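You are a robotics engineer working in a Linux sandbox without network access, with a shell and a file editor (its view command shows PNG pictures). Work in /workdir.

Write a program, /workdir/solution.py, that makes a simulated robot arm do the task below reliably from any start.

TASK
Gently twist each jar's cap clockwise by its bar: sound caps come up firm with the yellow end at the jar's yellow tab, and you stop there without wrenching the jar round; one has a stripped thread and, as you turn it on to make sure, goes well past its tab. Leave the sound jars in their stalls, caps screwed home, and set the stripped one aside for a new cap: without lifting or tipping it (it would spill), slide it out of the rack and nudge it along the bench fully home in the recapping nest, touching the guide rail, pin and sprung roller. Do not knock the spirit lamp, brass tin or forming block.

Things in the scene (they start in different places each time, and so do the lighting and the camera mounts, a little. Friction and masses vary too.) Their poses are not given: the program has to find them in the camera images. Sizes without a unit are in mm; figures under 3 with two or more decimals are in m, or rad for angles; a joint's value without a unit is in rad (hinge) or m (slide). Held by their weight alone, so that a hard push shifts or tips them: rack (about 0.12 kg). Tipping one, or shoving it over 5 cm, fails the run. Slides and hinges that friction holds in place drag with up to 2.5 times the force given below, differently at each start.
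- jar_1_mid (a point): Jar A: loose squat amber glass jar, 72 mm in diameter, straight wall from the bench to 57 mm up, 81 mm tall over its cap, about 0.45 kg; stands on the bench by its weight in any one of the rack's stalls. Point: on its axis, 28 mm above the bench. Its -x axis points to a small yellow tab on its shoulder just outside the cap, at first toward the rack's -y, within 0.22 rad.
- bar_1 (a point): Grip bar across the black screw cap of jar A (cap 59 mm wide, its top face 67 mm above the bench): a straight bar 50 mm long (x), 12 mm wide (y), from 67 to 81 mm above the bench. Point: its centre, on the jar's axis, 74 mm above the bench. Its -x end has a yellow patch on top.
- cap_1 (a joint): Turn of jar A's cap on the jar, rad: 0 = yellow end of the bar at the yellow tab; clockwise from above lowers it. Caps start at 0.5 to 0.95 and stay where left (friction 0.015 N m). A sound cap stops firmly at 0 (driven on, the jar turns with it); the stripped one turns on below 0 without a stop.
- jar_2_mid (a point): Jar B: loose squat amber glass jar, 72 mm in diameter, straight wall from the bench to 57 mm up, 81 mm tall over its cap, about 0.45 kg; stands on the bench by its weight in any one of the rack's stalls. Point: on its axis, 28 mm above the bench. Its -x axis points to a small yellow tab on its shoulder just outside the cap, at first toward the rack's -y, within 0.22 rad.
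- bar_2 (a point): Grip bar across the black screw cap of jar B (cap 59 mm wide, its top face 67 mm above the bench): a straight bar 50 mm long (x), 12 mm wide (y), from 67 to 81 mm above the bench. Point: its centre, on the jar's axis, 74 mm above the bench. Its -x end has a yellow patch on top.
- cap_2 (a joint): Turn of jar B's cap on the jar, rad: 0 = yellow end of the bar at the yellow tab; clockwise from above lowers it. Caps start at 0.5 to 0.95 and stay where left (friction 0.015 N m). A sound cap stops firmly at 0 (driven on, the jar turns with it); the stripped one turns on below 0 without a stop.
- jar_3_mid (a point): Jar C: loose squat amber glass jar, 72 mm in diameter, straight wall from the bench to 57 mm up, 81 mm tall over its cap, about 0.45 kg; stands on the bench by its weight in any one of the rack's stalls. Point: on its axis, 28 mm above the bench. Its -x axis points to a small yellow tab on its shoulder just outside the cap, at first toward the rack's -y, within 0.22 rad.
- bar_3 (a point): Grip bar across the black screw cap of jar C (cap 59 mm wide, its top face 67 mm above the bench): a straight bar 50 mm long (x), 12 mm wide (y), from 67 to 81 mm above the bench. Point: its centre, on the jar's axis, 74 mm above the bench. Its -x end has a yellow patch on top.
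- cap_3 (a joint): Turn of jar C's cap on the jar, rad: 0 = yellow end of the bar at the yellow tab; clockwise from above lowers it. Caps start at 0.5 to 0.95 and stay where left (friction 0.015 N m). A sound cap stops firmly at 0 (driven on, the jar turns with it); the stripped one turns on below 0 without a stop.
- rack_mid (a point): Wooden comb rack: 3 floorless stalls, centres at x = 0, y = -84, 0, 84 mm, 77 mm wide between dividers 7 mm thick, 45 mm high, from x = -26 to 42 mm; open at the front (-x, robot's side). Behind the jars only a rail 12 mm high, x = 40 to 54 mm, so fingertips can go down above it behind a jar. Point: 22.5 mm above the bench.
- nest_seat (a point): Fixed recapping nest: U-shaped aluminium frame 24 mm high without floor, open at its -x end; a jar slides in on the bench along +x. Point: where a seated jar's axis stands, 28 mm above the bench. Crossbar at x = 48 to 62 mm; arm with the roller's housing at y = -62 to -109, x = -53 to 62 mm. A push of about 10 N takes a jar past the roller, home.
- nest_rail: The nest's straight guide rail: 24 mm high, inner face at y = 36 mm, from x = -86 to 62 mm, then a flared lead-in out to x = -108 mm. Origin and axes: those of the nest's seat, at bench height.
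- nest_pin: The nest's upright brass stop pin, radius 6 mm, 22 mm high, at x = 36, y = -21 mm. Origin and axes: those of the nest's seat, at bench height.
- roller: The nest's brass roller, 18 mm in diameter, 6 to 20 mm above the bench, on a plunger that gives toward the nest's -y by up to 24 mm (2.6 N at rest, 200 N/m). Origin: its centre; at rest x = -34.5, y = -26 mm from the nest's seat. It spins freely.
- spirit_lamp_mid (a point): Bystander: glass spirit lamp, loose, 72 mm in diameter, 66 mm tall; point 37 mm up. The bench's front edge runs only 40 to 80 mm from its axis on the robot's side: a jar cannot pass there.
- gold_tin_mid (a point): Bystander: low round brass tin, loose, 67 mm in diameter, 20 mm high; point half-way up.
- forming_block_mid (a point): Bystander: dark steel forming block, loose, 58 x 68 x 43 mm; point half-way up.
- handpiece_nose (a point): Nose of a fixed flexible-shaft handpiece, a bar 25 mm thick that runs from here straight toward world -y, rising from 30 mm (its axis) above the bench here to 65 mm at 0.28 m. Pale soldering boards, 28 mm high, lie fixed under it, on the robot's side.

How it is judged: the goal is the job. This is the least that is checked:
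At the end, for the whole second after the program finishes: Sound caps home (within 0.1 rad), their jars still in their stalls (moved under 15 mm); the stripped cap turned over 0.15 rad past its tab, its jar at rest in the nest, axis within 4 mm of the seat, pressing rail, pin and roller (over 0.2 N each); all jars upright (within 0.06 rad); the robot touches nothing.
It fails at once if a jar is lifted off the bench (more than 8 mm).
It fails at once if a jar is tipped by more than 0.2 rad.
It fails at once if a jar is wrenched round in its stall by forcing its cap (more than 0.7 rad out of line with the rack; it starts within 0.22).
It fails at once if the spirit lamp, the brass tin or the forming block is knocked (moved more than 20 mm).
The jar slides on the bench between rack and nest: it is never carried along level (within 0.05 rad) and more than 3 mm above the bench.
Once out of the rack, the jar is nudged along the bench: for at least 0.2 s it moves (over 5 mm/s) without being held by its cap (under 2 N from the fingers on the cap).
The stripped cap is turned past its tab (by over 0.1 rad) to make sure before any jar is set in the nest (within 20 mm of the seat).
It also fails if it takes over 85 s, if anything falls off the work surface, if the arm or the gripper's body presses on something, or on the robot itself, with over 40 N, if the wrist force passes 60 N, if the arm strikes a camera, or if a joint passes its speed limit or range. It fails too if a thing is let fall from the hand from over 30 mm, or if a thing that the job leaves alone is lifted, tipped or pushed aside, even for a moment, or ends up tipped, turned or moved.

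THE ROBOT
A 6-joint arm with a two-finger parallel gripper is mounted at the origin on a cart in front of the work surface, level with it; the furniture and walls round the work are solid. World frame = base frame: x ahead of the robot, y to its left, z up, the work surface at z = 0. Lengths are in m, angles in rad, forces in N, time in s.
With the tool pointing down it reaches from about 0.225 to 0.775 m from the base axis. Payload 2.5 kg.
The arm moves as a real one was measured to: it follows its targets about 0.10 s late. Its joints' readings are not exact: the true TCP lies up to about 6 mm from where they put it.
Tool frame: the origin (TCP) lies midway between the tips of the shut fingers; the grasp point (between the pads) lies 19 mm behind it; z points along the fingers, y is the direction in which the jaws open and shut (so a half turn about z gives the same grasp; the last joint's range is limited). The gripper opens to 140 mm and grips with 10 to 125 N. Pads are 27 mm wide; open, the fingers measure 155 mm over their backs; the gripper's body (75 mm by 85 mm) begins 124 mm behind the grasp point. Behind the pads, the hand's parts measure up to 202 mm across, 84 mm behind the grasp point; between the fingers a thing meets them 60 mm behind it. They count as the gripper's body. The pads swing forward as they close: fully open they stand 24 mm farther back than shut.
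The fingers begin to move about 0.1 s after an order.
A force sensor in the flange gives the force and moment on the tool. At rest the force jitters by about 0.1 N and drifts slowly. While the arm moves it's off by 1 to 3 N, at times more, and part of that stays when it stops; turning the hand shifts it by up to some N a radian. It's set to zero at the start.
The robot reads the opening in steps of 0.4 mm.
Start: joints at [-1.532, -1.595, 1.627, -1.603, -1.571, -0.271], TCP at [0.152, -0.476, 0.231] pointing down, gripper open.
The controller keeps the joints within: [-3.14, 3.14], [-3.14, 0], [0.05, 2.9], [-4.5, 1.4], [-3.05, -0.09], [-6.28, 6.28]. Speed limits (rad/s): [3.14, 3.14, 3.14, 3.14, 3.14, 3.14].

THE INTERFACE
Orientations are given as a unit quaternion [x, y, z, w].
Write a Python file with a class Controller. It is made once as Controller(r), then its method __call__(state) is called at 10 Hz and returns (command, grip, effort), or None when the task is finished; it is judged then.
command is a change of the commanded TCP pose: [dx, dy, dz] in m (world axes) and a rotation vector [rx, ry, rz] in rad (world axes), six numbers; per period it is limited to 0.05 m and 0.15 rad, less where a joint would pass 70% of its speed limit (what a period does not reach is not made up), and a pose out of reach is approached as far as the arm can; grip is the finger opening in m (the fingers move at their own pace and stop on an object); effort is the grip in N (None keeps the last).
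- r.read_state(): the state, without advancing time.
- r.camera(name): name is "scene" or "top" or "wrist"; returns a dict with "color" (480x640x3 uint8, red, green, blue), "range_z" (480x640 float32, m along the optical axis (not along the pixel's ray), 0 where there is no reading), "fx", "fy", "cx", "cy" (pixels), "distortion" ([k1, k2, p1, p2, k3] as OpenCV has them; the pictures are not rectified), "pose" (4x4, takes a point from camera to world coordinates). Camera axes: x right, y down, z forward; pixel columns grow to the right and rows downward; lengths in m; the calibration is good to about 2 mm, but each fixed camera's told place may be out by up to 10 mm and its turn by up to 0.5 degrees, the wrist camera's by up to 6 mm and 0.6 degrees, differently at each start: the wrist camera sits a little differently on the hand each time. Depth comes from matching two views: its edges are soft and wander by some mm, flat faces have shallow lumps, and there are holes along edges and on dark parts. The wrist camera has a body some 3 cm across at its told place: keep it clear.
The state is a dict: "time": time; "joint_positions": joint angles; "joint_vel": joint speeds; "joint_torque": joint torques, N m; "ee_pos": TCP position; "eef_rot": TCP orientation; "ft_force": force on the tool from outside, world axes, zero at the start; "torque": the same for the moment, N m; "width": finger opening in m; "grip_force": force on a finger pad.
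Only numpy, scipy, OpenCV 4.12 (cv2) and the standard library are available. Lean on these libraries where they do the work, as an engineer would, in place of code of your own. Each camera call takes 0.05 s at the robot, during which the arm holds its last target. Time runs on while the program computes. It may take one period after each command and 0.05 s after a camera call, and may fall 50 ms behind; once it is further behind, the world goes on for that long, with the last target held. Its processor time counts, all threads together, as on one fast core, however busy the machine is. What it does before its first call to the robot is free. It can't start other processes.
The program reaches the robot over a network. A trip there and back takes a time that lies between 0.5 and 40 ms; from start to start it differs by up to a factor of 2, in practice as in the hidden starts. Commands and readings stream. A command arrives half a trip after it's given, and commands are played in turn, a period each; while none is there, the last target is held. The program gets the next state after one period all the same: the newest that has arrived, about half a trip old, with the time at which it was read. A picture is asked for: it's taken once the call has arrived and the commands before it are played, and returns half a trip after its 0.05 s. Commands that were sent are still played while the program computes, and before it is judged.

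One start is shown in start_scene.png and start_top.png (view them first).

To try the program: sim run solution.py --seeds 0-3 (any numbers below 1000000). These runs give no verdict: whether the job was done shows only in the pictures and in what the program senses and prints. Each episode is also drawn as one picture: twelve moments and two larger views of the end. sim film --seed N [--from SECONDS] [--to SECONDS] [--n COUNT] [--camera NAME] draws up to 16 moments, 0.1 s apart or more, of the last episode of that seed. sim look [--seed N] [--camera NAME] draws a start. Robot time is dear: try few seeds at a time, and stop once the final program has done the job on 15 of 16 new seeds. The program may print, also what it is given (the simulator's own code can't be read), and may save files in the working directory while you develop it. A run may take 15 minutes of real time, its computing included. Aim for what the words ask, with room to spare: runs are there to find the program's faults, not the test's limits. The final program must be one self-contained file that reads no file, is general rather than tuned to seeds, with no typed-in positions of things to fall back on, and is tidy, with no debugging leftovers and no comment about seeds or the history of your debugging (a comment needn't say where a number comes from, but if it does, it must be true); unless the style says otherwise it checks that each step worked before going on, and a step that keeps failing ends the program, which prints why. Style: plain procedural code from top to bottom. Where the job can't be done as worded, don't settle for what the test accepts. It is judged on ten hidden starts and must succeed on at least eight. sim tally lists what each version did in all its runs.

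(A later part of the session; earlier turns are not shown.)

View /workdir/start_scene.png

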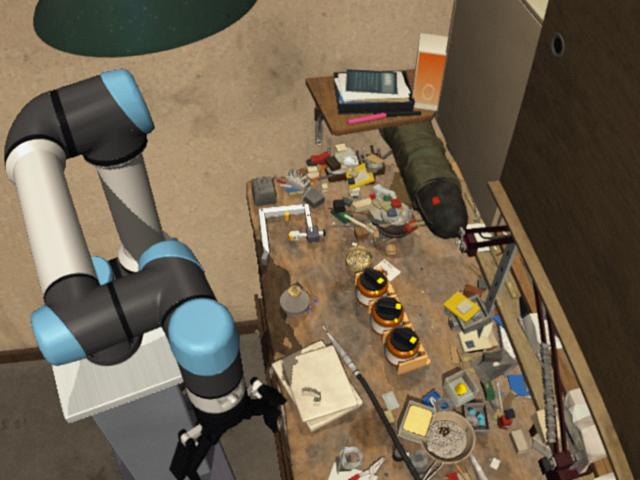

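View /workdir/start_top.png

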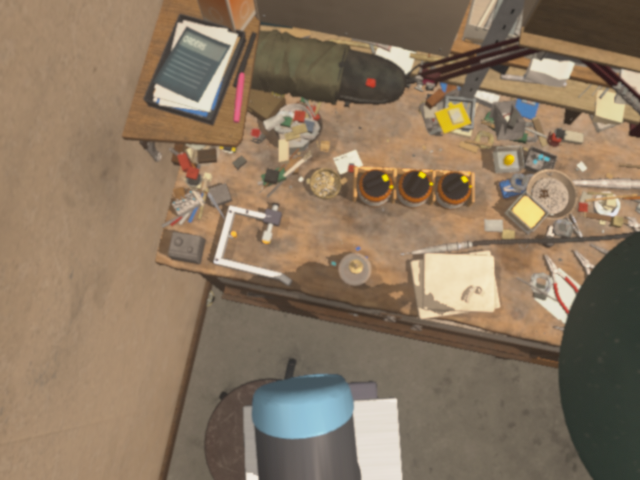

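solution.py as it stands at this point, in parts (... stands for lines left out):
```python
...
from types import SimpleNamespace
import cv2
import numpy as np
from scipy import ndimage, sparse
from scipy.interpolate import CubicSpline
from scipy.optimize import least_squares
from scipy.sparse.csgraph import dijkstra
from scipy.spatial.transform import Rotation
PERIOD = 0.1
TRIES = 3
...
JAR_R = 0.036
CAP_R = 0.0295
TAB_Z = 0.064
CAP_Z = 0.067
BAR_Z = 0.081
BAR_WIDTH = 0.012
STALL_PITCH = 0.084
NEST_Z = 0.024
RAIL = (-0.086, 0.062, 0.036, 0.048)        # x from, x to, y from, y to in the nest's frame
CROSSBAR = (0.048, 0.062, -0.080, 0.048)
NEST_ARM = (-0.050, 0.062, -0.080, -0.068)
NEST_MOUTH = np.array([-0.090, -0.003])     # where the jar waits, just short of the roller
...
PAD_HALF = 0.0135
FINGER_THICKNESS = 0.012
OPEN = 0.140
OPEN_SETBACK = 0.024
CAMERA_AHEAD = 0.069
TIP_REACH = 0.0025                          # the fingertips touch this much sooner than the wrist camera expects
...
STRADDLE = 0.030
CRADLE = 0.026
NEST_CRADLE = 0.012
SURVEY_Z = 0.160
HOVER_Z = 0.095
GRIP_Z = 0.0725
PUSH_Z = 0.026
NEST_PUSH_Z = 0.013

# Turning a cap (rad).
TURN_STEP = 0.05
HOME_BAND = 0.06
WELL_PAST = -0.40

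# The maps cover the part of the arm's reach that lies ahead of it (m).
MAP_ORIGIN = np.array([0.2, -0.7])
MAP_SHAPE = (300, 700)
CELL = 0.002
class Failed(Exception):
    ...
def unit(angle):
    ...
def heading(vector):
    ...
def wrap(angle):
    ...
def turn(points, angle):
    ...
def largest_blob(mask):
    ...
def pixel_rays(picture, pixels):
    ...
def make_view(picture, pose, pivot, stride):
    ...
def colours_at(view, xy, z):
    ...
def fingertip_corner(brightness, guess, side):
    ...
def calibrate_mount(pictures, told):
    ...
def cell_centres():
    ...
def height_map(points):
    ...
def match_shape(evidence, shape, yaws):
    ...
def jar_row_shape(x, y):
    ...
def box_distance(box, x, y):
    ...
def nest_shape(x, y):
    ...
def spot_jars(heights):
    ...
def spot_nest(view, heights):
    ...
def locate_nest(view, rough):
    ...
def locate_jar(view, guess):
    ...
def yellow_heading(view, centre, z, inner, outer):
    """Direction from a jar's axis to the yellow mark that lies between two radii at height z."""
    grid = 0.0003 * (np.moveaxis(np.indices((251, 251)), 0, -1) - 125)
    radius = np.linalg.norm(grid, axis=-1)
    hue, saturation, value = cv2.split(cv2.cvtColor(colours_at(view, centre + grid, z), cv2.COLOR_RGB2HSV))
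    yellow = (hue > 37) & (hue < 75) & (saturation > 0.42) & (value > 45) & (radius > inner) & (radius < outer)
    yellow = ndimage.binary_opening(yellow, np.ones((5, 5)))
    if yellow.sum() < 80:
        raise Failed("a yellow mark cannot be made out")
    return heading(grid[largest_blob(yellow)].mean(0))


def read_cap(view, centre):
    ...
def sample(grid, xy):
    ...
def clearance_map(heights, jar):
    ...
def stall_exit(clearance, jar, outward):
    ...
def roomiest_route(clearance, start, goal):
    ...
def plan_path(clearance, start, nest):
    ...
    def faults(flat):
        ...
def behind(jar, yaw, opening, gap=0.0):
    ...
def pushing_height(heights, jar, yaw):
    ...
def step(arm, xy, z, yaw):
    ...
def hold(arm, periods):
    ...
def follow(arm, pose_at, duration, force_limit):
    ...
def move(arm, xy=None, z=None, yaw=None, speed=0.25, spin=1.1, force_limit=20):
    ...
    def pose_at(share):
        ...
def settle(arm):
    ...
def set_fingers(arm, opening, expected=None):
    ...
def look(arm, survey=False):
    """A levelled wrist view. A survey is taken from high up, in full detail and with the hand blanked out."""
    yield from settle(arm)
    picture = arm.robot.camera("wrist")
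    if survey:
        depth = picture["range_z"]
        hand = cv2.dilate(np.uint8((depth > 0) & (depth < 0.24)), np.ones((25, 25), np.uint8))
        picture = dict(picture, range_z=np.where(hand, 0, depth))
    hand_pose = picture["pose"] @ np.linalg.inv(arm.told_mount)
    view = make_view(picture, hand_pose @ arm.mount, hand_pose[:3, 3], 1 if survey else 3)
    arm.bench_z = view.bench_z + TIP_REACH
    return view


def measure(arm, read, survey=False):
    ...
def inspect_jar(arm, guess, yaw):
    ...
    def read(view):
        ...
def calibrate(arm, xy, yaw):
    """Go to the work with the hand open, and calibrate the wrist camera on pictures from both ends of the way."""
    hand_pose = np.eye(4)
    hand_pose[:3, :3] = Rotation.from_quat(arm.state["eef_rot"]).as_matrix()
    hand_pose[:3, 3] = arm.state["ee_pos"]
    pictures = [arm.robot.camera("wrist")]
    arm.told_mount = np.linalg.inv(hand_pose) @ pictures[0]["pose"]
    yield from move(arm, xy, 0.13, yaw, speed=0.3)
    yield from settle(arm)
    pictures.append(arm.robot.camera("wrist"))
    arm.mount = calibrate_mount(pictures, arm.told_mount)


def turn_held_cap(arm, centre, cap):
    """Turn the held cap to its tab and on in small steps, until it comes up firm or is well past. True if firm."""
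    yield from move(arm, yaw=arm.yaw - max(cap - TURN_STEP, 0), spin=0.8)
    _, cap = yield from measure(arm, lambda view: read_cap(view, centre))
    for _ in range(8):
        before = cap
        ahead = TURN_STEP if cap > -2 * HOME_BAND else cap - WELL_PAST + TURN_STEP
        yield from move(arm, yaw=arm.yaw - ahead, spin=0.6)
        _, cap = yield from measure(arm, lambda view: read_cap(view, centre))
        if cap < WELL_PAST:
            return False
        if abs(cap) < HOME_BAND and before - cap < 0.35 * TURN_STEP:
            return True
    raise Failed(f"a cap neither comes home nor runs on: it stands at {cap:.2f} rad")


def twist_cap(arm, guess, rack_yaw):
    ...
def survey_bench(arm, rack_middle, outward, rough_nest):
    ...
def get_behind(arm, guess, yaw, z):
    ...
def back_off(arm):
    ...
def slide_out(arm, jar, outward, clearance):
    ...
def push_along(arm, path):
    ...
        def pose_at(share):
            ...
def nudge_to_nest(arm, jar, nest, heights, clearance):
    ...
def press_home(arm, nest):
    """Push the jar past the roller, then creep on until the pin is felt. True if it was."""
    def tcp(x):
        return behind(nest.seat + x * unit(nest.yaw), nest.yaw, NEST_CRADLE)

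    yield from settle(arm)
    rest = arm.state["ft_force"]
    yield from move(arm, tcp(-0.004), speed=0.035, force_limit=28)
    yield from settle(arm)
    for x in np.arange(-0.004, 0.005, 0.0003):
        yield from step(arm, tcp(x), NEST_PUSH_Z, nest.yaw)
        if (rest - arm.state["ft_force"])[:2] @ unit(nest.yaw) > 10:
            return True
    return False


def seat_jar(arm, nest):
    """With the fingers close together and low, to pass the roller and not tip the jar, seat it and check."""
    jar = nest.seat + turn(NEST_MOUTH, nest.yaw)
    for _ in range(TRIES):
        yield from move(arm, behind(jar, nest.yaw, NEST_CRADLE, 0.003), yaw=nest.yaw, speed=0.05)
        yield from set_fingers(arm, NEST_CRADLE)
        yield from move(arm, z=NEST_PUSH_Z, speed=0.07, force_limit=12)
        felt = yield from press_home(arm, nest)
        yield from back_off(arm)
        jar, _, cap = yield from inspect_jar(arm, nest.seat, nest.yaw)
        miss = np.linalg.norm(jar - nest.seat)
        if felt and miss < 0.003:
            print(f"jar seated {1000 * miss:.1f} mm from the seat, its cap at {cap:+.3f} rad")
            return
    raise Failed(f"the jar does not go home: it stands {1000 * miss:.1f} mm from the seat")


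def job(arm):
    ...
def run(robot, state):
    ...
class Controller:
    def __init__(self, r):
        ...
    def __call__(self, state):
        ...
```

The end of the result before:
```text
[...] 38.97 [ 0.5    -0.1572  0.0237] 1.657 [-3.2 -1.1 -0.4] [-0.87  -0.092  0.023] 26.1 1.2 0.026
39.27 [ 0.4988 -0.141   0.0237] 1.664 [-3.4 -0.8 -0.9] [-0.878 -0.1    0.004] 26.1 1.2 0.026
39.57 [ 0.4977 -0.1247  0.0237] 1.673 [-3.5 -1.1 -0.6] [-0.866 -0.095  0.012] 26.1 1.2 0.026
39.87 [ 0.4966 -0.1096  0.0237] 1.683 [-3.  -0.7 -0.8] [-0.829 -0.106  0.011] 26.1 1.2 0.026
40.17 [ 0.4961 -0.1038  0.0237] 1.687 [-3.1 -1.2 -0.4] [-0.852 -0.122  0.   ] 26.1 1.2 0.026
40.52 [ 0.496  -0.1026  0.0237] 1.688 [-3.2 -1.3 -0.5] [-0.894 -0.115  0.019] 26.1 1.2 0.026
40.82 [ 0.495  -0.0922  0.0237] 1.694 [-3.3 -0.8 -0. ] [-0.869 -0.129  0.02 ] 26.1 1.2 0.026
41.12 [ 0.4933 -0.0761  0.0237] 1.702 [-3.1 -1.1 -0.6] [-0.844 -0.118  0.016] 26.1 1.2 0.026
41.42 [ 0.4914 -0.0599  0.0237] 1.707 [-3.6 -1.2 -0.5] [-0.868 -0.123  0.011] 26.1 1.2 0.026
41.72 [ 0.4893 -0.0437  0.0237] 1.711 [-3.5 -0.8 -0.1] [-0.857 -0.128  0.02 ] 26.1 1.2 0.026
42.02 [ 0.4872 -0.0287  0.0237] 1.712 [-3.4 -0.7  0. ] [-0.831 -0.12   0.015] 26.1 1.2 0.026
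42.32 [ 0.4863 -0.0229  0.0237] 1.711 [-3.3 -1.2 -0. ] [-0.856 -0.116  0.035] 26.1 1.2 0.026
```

```bash
cd /workdir; cat > rec.py <<'E'
import pickle,glob
from solution import *
np.set_printoptions(precision=4,suppress=True,linewidth=200)
def T(s):
    M=np.eye(4);M[:3,:3]=Rotation.from_quat(s['eef_rot']).as_matrix();M[:3,3]=s['ee_pos'];return M
def load(f):
    d=pickle.load(open(f+'.pkl','rb'));P=pickle.load(open(f+'.a','rb'))+pickle.load(open(f+'.b','rb'))
    for t,n,c in P: c['range_z']=np.float32(c['range_z'])/1e4
    told=np.linalg.inv(T(d['log'][0][0]))@P[1][2]['pose'];m=d['ev'][0][3]
    def view(t,stride=3):
        c=min(P[1:],key=lambda p:abs(p[0]-t))[2];h=c['pose']@np.linalg.inv(told)
        return make_view(c,h@m,h[:3,3],stride)
    d['view']=view;d['P']=P
    return d
E
cat > t4.py <<'E'
from rec import *
d=load('d/r317625');ims=[]
g=0.0002*(np.moveaxis(np.indices((400,400)),0,-1)-200)
for t,n,a,o in d['ev']:
    if n=='read_cap' and (9<t<10 or 15<t<18 or 3<t<4):
        v=d['view'](t);c=colours_at(v,a[0]+g,BAR_Z);h=cv2.cvtColor(c,cv2.COLOR_RGB2HSV)
        ims.append(np.vstack([np.uint8(c[...,::-1]),cv2.applyColorMap(np.uint8(np.clip((h[...,0]-15)*5,0,255)),cv2.COLORMAP_TURBO)]))
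A=np.hstack(ims);ims=[]
for f in('d/r313400','d/r301574'):
    d=load(f);e=[e for e in d['ev'] if e[1]=='locate_nest'][0];j=[e for e in d['ev'] if e[1]=='locate_jar'][-1];n=e[3]
    for t in (e[0],j[0]):
        v=d['view'](t,1);n2=locate_nest(v,n);print(n2,turn(j[3]-n2.seat,-n2.yaw))
        g=np.moveaxis(np.indices((600,400)),0,-1)*.0004-[.12,.06]
        o=colours_at(v,n2.seat+turn(-g,n2.yaw),.024)[...,::-1].astype('u1').copy()
        for x0,x1,y0,y1 in (RAIL,CROSSBAR,NEST_ARM): cv2.rectangle(o,(int(150-y0/.0004),int(300-x0/.0004)),(int(150-y1/.0004),int(300-x1/.0004)),(0,0,255))
        cv2.circle(o,(150,300),90,(0,255,0));cv2.circle(o,(202,210),15,(255,0,0));ims.append(o)
cv2.imwrite('m.png',np.vstack([A,np.hstack(ims)]))
E
python3 t4.py
```

View /workdir/m.png

```text
namespace(seat=array([0.4641, 0.1128]), yaw=np.float64(1.7112865110205522)) [0.0031 0.0006]
namespace(seat=array([0.4629, 0.1145]), yaw=np.float64(1.7173364061622196)) [ 0.0012 -0.0005]
namespace(seat=array([0.476 , 0.1364]), yaw=np.float64(1.3643058982960732)) [0.0026 0.0011]
namespace(seat=array([0.4745, 0.1384]), yaw=np.float64(1.3601197825365192)) [ 0.001  -0.0008]
```

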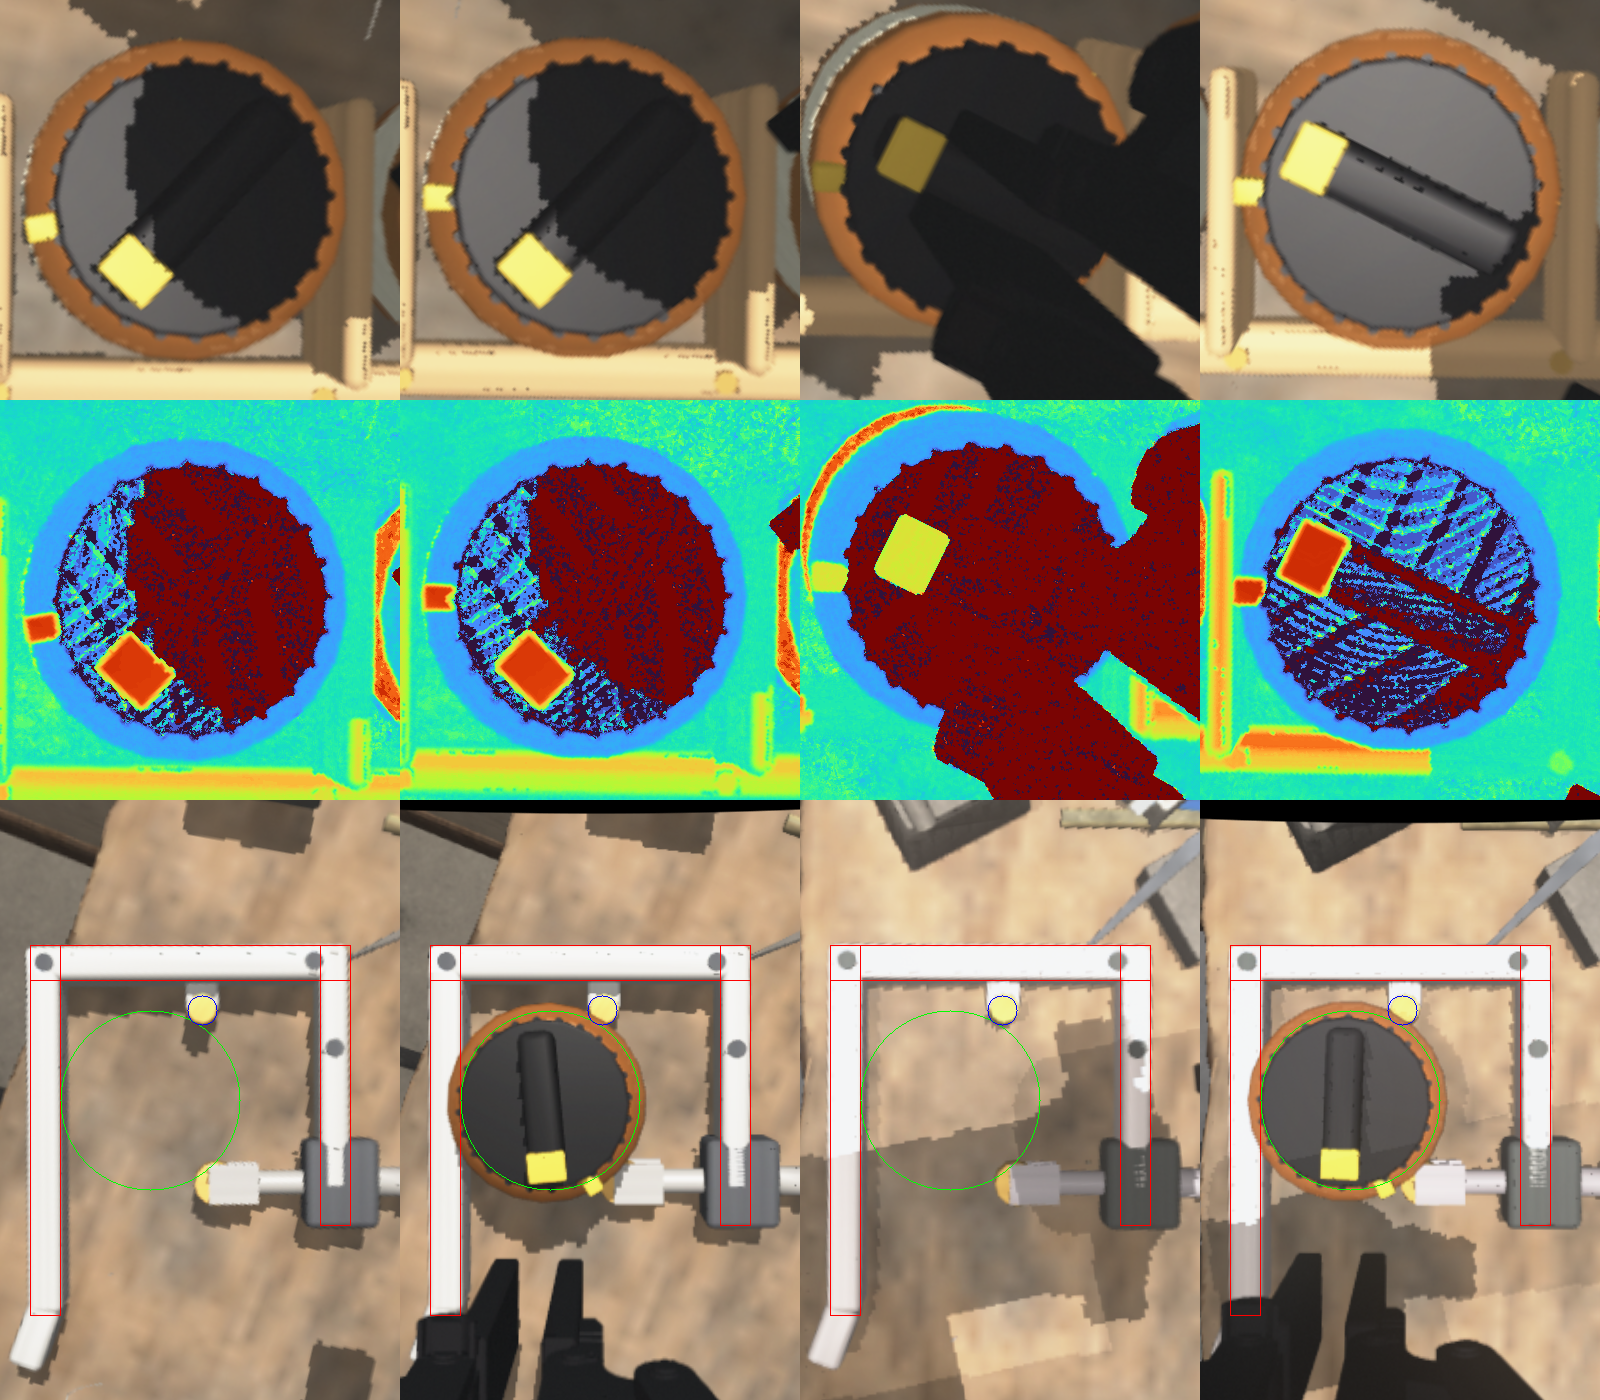

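```bash
cd /workdir; python3 - <<'E'
s=open('solution.py').read()
def rep(a,b):
    global s
    assert s.count(a)==1,a
    s=s.replace(a,b)
rep('''    yellow = (hue > 37) & (hue < 75) & (saturation > 0.42) & (value > 45) & (radius > inner) & (radius < outer)
    yellow = ndimage.binary_opening(yellow, np.ones((5, 5)))
''','''    yellow = (hue > 37) & (hue < 75) & (saturation > 0.2) & (saturation * value > 25)
    yellow = ndimage.binary_opening(yellow & (radius > inner) & (radius < outer), np.ones((5, 5)))
''')
rep('''def turn_held_cap(''','''def grip_bar(arm):
    """Close on the bar, then give way sideways until the hand no longer leans on the jar."""
    yield from settle(arm)
    rest = arm.state["ft_force"][:2]
    yield from set_fingers(arm, 0.0, expected=BAR_WIDTH)
    for _ in range(8):
        give = np.clip(0.00005 * (arm.state["ft_force"][:2] - rest), -0.0003, 0.0003)
        yield from step(arm, arm.target[:2] + give, GRIP_Z, arm.yaw)


def turn_held_cap(''')
rep('''        yield from settle(arm)
        yield from set_fingers(arm, 0.0, expected=BAR_WIDTH)
        yield from hold(arm, 2)
''','''        yield from grip_bar(arm)
''')
rep('''    yield from move(arm, tcp(-0.004), speed=0.035, force_limit=28)
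    yield from settle(arm)
    for x in np.arange(-0.004, 0.005, 0.0003):''','''    yield from move(arm, tcp(-0.002), speed=0.035, force_limit=32)
    yield from settle(arm)
    for x in np.arange(-0.002, 0.009, 0.0004):''')
rep("@ unit(nest.yaw) > 10:","@ unit(nest.yaw) > 8:")
rep('''        jar, _, cap = yield from inspect_jar(arm, nest.seat, nest.yaw)
        miss = np.linalg.norm(jar - nest.seat)
''','''        jar, _, cap = yield from inspect_jar(arm, nest.seat, nest.yaw)
        nest = yield from measure(arm, lambda view: locate_nest(view, nest))
        miss = np.linalg.norm(jar - nest.seat)
''')
rep("TURN_STEP = 0.05","TURN_STEP = 0.045")
rep("    for _ in range(8):\n        before = cap","    for _ in range(10):\n        before = cap")
rep("from where the","from where the") if False else None
open('solution.py','w').write(s)
E
cat > t5.py <<'E'
from rec import *
import sys
for f in sys.argv[1:]:
    f=f[:-4];d=load(f);print(f)
    b=np.max([d['P'][i][2]['color'].max(2) for i in (1,2)],axis=0)
    for u in (128,420):
        w=b[245:345,u-45:u+45];th=1.4*np.percentile(w,12)+18;m=w<th
        print('  finger',th,np.percentile(w[ndimage.binary_erosion(m,iterations=3)],[50,99]),np.percentile(w[~ndimage.binary_dilation(m,iterations=3)],[1,50]))
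    for t,n,a,o in d['ev']:
        if n=='read_cap' and f=='d/r317625': print(round(t,1),np.array(o),np.array(read_cap(d['view'](t),a[0])))
E
python3 t5.py d/r*.pkl; rm d/r*; cat solution.py wrapper.txt > dev.py; sim run dev.py --seeds 3,5,6,7 | grep -v read_cap
```

```text
d/r301574
  finger 55.8 [28. 31.] [ 58.27 199.  ]
  finger 78.19999999999999 [44. 53.] [ 97. 159.]
d/r313400
  finger 47.4 [21. 24.] [ 77. 190.]
  finger 51.599999999999994 [24. 26.] [115.1 163. ]
d/r317625
  finger 53.0 [26. 27.] [ 67. 187.]
  finger 54.4 [26. 27.] [100. 130.]
3.3 [-0.7477  0.64  ] [-0.7461  0.6413]
6.3 [-1.368   0.0417] [-1.3676  0.0422]
6.8 [-1.4166 -0.0074] [-1.4152 -0.0059]
7.2 [-1.4465 -0.    ] [-1.4459  0.0006]
8.4 [-1.4352  0.0065] [-1.432   0.0076]
9.6 [-0.7644  0.8146] [-0.7596  0.8174]
12.9 [-1.5554  0.0476] [-1.5578  0.0452]
13.3 [-1.6024 -0.0022] [-1.6029 -0.0036]
13.8 [-1.656  -0.0607] [-1.6556 -0.06  ]
14.2 [-1.7055 -0.105 ] [-1.7054 -0.1049]
14.7 [-1.7532 -0.15  ] [-1.7533 -0.15  ]
16.0 [-2.0476 -0.4398] [-2.048  -0.4397]
17.1 [-1.7493 -0.2177] [-2.0235 -0.441 ]
19.4 [-1.7702 -0.1886] [-1.7695 -0.1879]
20.5 [-2.0331 -0.4451] [-2.0325 -0.4442]
21.7 [-1.7761 -0.2548] [-2.0088 -0.4437]
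23.8 [-1.7977 -0.2295] [-1.7978 -0.2296]
24.9 [-2.0193 -0.4481] [-2.0187 -0.4476]
26.0 [-1.7921 -0.2833] [-1.9917 -0.4437]
seed 3: ran (56.73 s, 0.72 s of it while the program computed)
  peaks (forces smoothed over 0.04 s; joint_speed as a share of its limit): {'wrist_N': 15.47, 'joint_speed': 0.43}
  printed:
      2.7 calibrate_mount [0.0004 0.0007 0.0036]
      3.2 locate_jar (array([ 0.5782, -0.3176]), array([-5.8, 14.4]), np.float64(-0.0045))
      8.9 locate_jar (array([ 0.5785, -0.3177]), array([ 0.3, -0.1]), np.float64(-0.0045))
    cap sound, left at +0.005 rad; its jar moved 0.3 mm
      10.2 locate_jar (array([ 0.583 , -0.2344]), array([-1. , 13.6]), np.float64(-0.0044))
      18.2 locate_jar (array([ 0.5832, -0.2352]), array([ 0.2, -0.9]), np.float64(-0.0045))
    cap stripped, left at -0.434 rad; its jar moved 0.9 mm
      20.0 locate_jar (array([ 0.5841, -0.1497]), array([ 0.1, 14.3]), np.float64(-0.0044))
      25.9 locate_jar (array([ 0.5845, -0.1503]), array([ 0.3, -0.6]), np.float64(-0.0045))
    cap sound, left at +0.005 rad; its jar moved 0.7 mm
      27.9 locate_nest (namespace(seat=array([0.4519, 0.1377]), yaw=np.float64(1.4647444092642377)), namespace(seat=array([0.456, 0.132]), yaw=np.float64(1.458407346410211)))
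      31.1 locate_jar (array([ 0.5827, -0.2356]), array([-0.5, -0.4]), np.float64(-0.0045))
      35.0 locate_jar (array([ 0.5016, -0.232 ]), array([0.3, 0.4]), np.float64(-0.0044))
      36.2 plan_path (np.float64(0.293), np.float64(0.0033))
      36.2 pushing_height 0.026
      38.2 locate_jar (array([ 0.5018, -0.2314]), array([0.2, 0.6]), np.float64(-0.0044))
      42.4 locate_jar (array([ 0.5028, -0.1346]), array([ 0.1, -0.4]), np.float64(-0.0043))
      44.8 locate_jar (array([ 0.4864, -0.0398]), array([ 0.5, -0.1]), np.float64(-0.0042))
      47.3 locate_jar (array([0.4433, 0.0485]), array([-2.1,  0.6]), np.float64(-0.0043))
      55.0 locate_jar (array([0.4512, 0.1409]), array([-0.7,  3.2]), np.float64(-0.0042))
      55.3 locate_nest (namespace(seat=array([0.4516, 0.1398]), yaw=np.float64(1.4634146880224626)), namespace(seat=array([0.4519, 0.1377]), yaw=np.float64(1.4647444092642377)))
    jar seated 1.2 mm from the seat, its cap at -0.446 rad
    done
    d/r317624
seed 5: ran (54.86 s, 0.62 s of it while the program computed)
  peaks (forces smoothed over 0.04 s; joint_speed as a share of its limit): {'wrist_N': 13.87, 'joint_speed': 0.4}
  printed:
      2.8 calibrate_mount [-0.0038 -0.0017 -0.0002]
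      3.3 locate_jar (array([ 0.5833, -0.2862]), array([-0.7,  5.8]), np.float64(-0.005))
      9.3 locate_jar (array([ 0.5839, -0.2864]), array([ 0.6, -0.2]), np.float64(-0.005))
    cap sound, left at +0.003 rad; its jar moved 0.6 mm
      10.6 locate_jar (array([ 0.5859, -0.2014]), array([1.9, 6.6]), np.float64(-0.0049))
      18.7 locate_jar (array([ 0.5863, -0.2023]), array([ 0.4, -0.9]), np.float64(-0.005))
    cap stripped, left at -0.426 rad; its jar moved 1.0 mm
      20.4 locate_jar (array([ 0.5928, -0.1179]), array([8.8, 6.1]), np.float64(-0.0048))
      26.2 locate_jar (array([ 0.5931, -0.119 ]), array([ 0.3, -1.1]), np.float64(-0.0049))
    cap sound, left at +0.001 rad; its jar moved 1.1 mm
      28.1 locate_nest (namespace(seat=array([0.4757, 0.1093]), yaw=np.float64(1.640376360359325)), namespace(seat=array([0.476, 0.108]), yaw=np.float64(1.6584073464102111)))
      31.2 locate_jar (array([ 0.5853, -0.2029]), array([-1. , -0.6]), np.float64(-0.005))
      35.0 locate_jar (array([ 0.5026, -0.1977]), array([0.2, 0.1]), np.float64(-0.005))
      36.3 plan_path (np.float64(0.218), np.float64(0.0035))
      36.3 pushing_height 0.026
      38.3 locate_jar (array([ 0.5025, -0.1967]), array([-0. ,  0.9]), np.float64(-0.0049))
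      42.6 locate_jar (array([ 0.4935, -0.0891]), array([-0.1, -0.1]), np.float64(-0.0049))
      45.3 locate_jar (array([0.4849, 0.0195]), array([-0.1, -0.3]), np.float64(-0.0049))
      53.2 locate_jar (array([0.4748, 0.1129]), array([-0.9,  3.6]), np.float64(-0.0048))
      53.5 locate_nest (namespace(seat=array([0.4742, 0.1114]), yaw=np.float64(1.644331235440575)), namespace(seat=array([0.4757, 0.1093]), yaw=np.float64(1.640376360359325)))
    jar seated 1.6 mm from the seat, its cap at -0.437 rad
    done
    d/r286164
seed 6: ran (53.97 s, 0.79 s of it while the program computed)
  peaks (forces smoothed over 0.04 s; joint_speed as a share of its limit): {'wrist_N': 14.83, 'joint_speed': 0.4}
  printed:
      2.8 calibrate_mount [ 0.0013 -0.0011  0.0056]
      3.3 locate_jar (array([ 0.5861, -0.311 ]), array([-1.9,  5. ]), np.float64(-0.0064))
      9.2 locate_jar (array([ 0.5865, -0.3114]), array([ 0.4, -0.4]), np.float64(-0.0065))
    cap sound, left at +0.005 rad; its jar moved 0.6 mm
      10.5 locate_jar (array([ 0.5898, -0.2282]), array([1.8, 3.8]), np.float64(-0.0063))
      16.2 locate_jar (array([ 0.59  , -0.2291]), array([ 0.2, -0.9]), np.float64(-0.0065))
    cap sound, left at +0.007 rad; its jar moved 1.0 mm
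      17.6 locate_jar (array([ 0.5921, -0.1427]), array([4.1, 5.3]), np.float64(-0.0063))
      26.4 locate_jar (array([ 0.5929, -0.1435]), array([ 0.7, -0.8]), np.float64(-0.0064))
    cap stripped, left at -0.421 rad; its jar moved 1.1 mm
      28.2 locate_nest (namespace(seat=array([0.4731, 0.0915]), yaw=np.float64(1.5603353434607423)), namespace(seat=array([0.476, 0.088]), yaw=np.float64(1.5584073464102115)))
      31.5 locate_jar (array([ 0.592, -0.144]), array([-0.8, -0.5]), np.float64(-0.0064))
      35.5 locate_jar (array([ 0.5052, -0.14  ]), array([0.3, 0.1]), np.float64(-0.0058))
      36.7 plan_path (np.float64(0.145), np.float64(0.0017))
      36.7 pushing_height 0.026
      38.6 locate_jar (array([ 0.5052, -0.1393]), array([-0. ,  0.7]), np.float64(-0.0064))
      42.4 locate_jar (array([ 0.4924, -0.0691]), array([ 0.2, -0.4]), np.float64(-0.0059))
      44.4 locate_jar (array([0.4738, 0.0016]), array([-1.3,  0.1]), np.float64(-0.0058))
      52.3 locate_jar (array([0.4729, 0.0945]), array([-0.1,  3. ]), np.float64(-0.0063))
      52.5 locate_nest (namespace(seat=array([0.4723, 0.0932]), yaw=np.float64(1.5626874999429796)), namespace(seat=array([0.4731, 0.0915]), yaw=np.float64(1.5603353434607423)))
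    jar seated 1.4 mm from the seat, its cap at -0.433 rad
    done
    d/r311001
seed 7: ran (56.68 s, 0.63 s of it while the program computed)
  peaks (forces smoothed over 0.04 s; joint_speed as a share of its limit): {'wrist_N': 17.19, 'joint_speed': 0.42}
  printed:
      2.8 calibrate_mount [0.0012 0.0019 0.0033]
      3.3 locate_jar (array([ 0.5829, -0.2798]), array([-4.7,  3.8]), np.float64(-0.0057))
      9.0 locate_jar (array([ 0.5836, -0.2801]), array([ 0.7, -0.3]), np.float64(-0.0058))
    cap sound, left at +0.007 rad; its jar moved 0.7 mm
      10.4 locate_jar (array([ 0.5917, -0.1973]), array([-4.3,  2.7]), np.float64(-0.0056))
      19.1 locate_jar (array([ 0.5924, -0.1984]), array([ 0.7, -1.1]), np.float64(-0.0058))
    cap stripped, left at -0.435 rad; its jar moved 1.3 mm
      20.9 locate_jar (array([ 0.5963, -0.1138]), array([-8.1,  2.6]), np.float64(-0.0056))
      27.4 locate_jar (array([ 0.5971, -0.1138]), array([ 0.8, -0. ]), np.float64(-0.0057))
    cap sound, left at +0.004 rad; its jar moved 0.8 mm
      29.5 locate_nest (namespace(seat=array([0.4579, 0.1179]), yaw=np.float64(1.3110751896145054)), namespace(seat=array([0.464, 0.12 ]), yaw=np.float64(1.2584073464102108)))
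      32.5 locate_jar (array([ 0.5915, -0.1989]), array([-0.9, -0.4]), np.float64(-0.0057))
      36.5 locate_jar (array([ 0.503 , -0.1912]), array([ 0.4, -0.1]), np.float64(-0.0055))
      37.7 plan_path (np.float64(0.236), np.float64(0.0031))
      37.7 pushing_height 0.026
      39.7 locate_jar (array([ 0.5028, -0.1903]), array([-0.2,  0.9]), np.float64(-0.0056))
      44.3 locate_jar (array([ 0.4872, -0.0754]), array([ 0.1, -0.4]), np.float64(-0.0055))
      47.2 locate_jar (array([0.4337, 0.032 ]), array([-3.9,  1.9]), np.float64(-0.0055))
      55.0 locate_jar (array([0.4565, 0.1213]), array([-1.4,  3.5]), np.float64(-0.0055))
      55.2 locate_nest (namespace(seat=array([0.4564, 0.12  ]), yaw=np.float64(1.3134369949837064)), namespace(seat=array([0.4579, 0.1179]), yaw=np.float64(1.3110751896145054)))
    jar seated 1.3 mm from the seat, its cap at -0.442 rad
    done
    d/r279809
seed 3 drawn, picture: /workdir/pics/film_13_3.png
seed 5 drawn, picture: /workdir/pics/film_13_5.png
seed 6 drawn, picture: /workdir/pics/film_13_6.png
seed 7 drawn, picture: /workdir/pics/film_13_7.png
4 run
```

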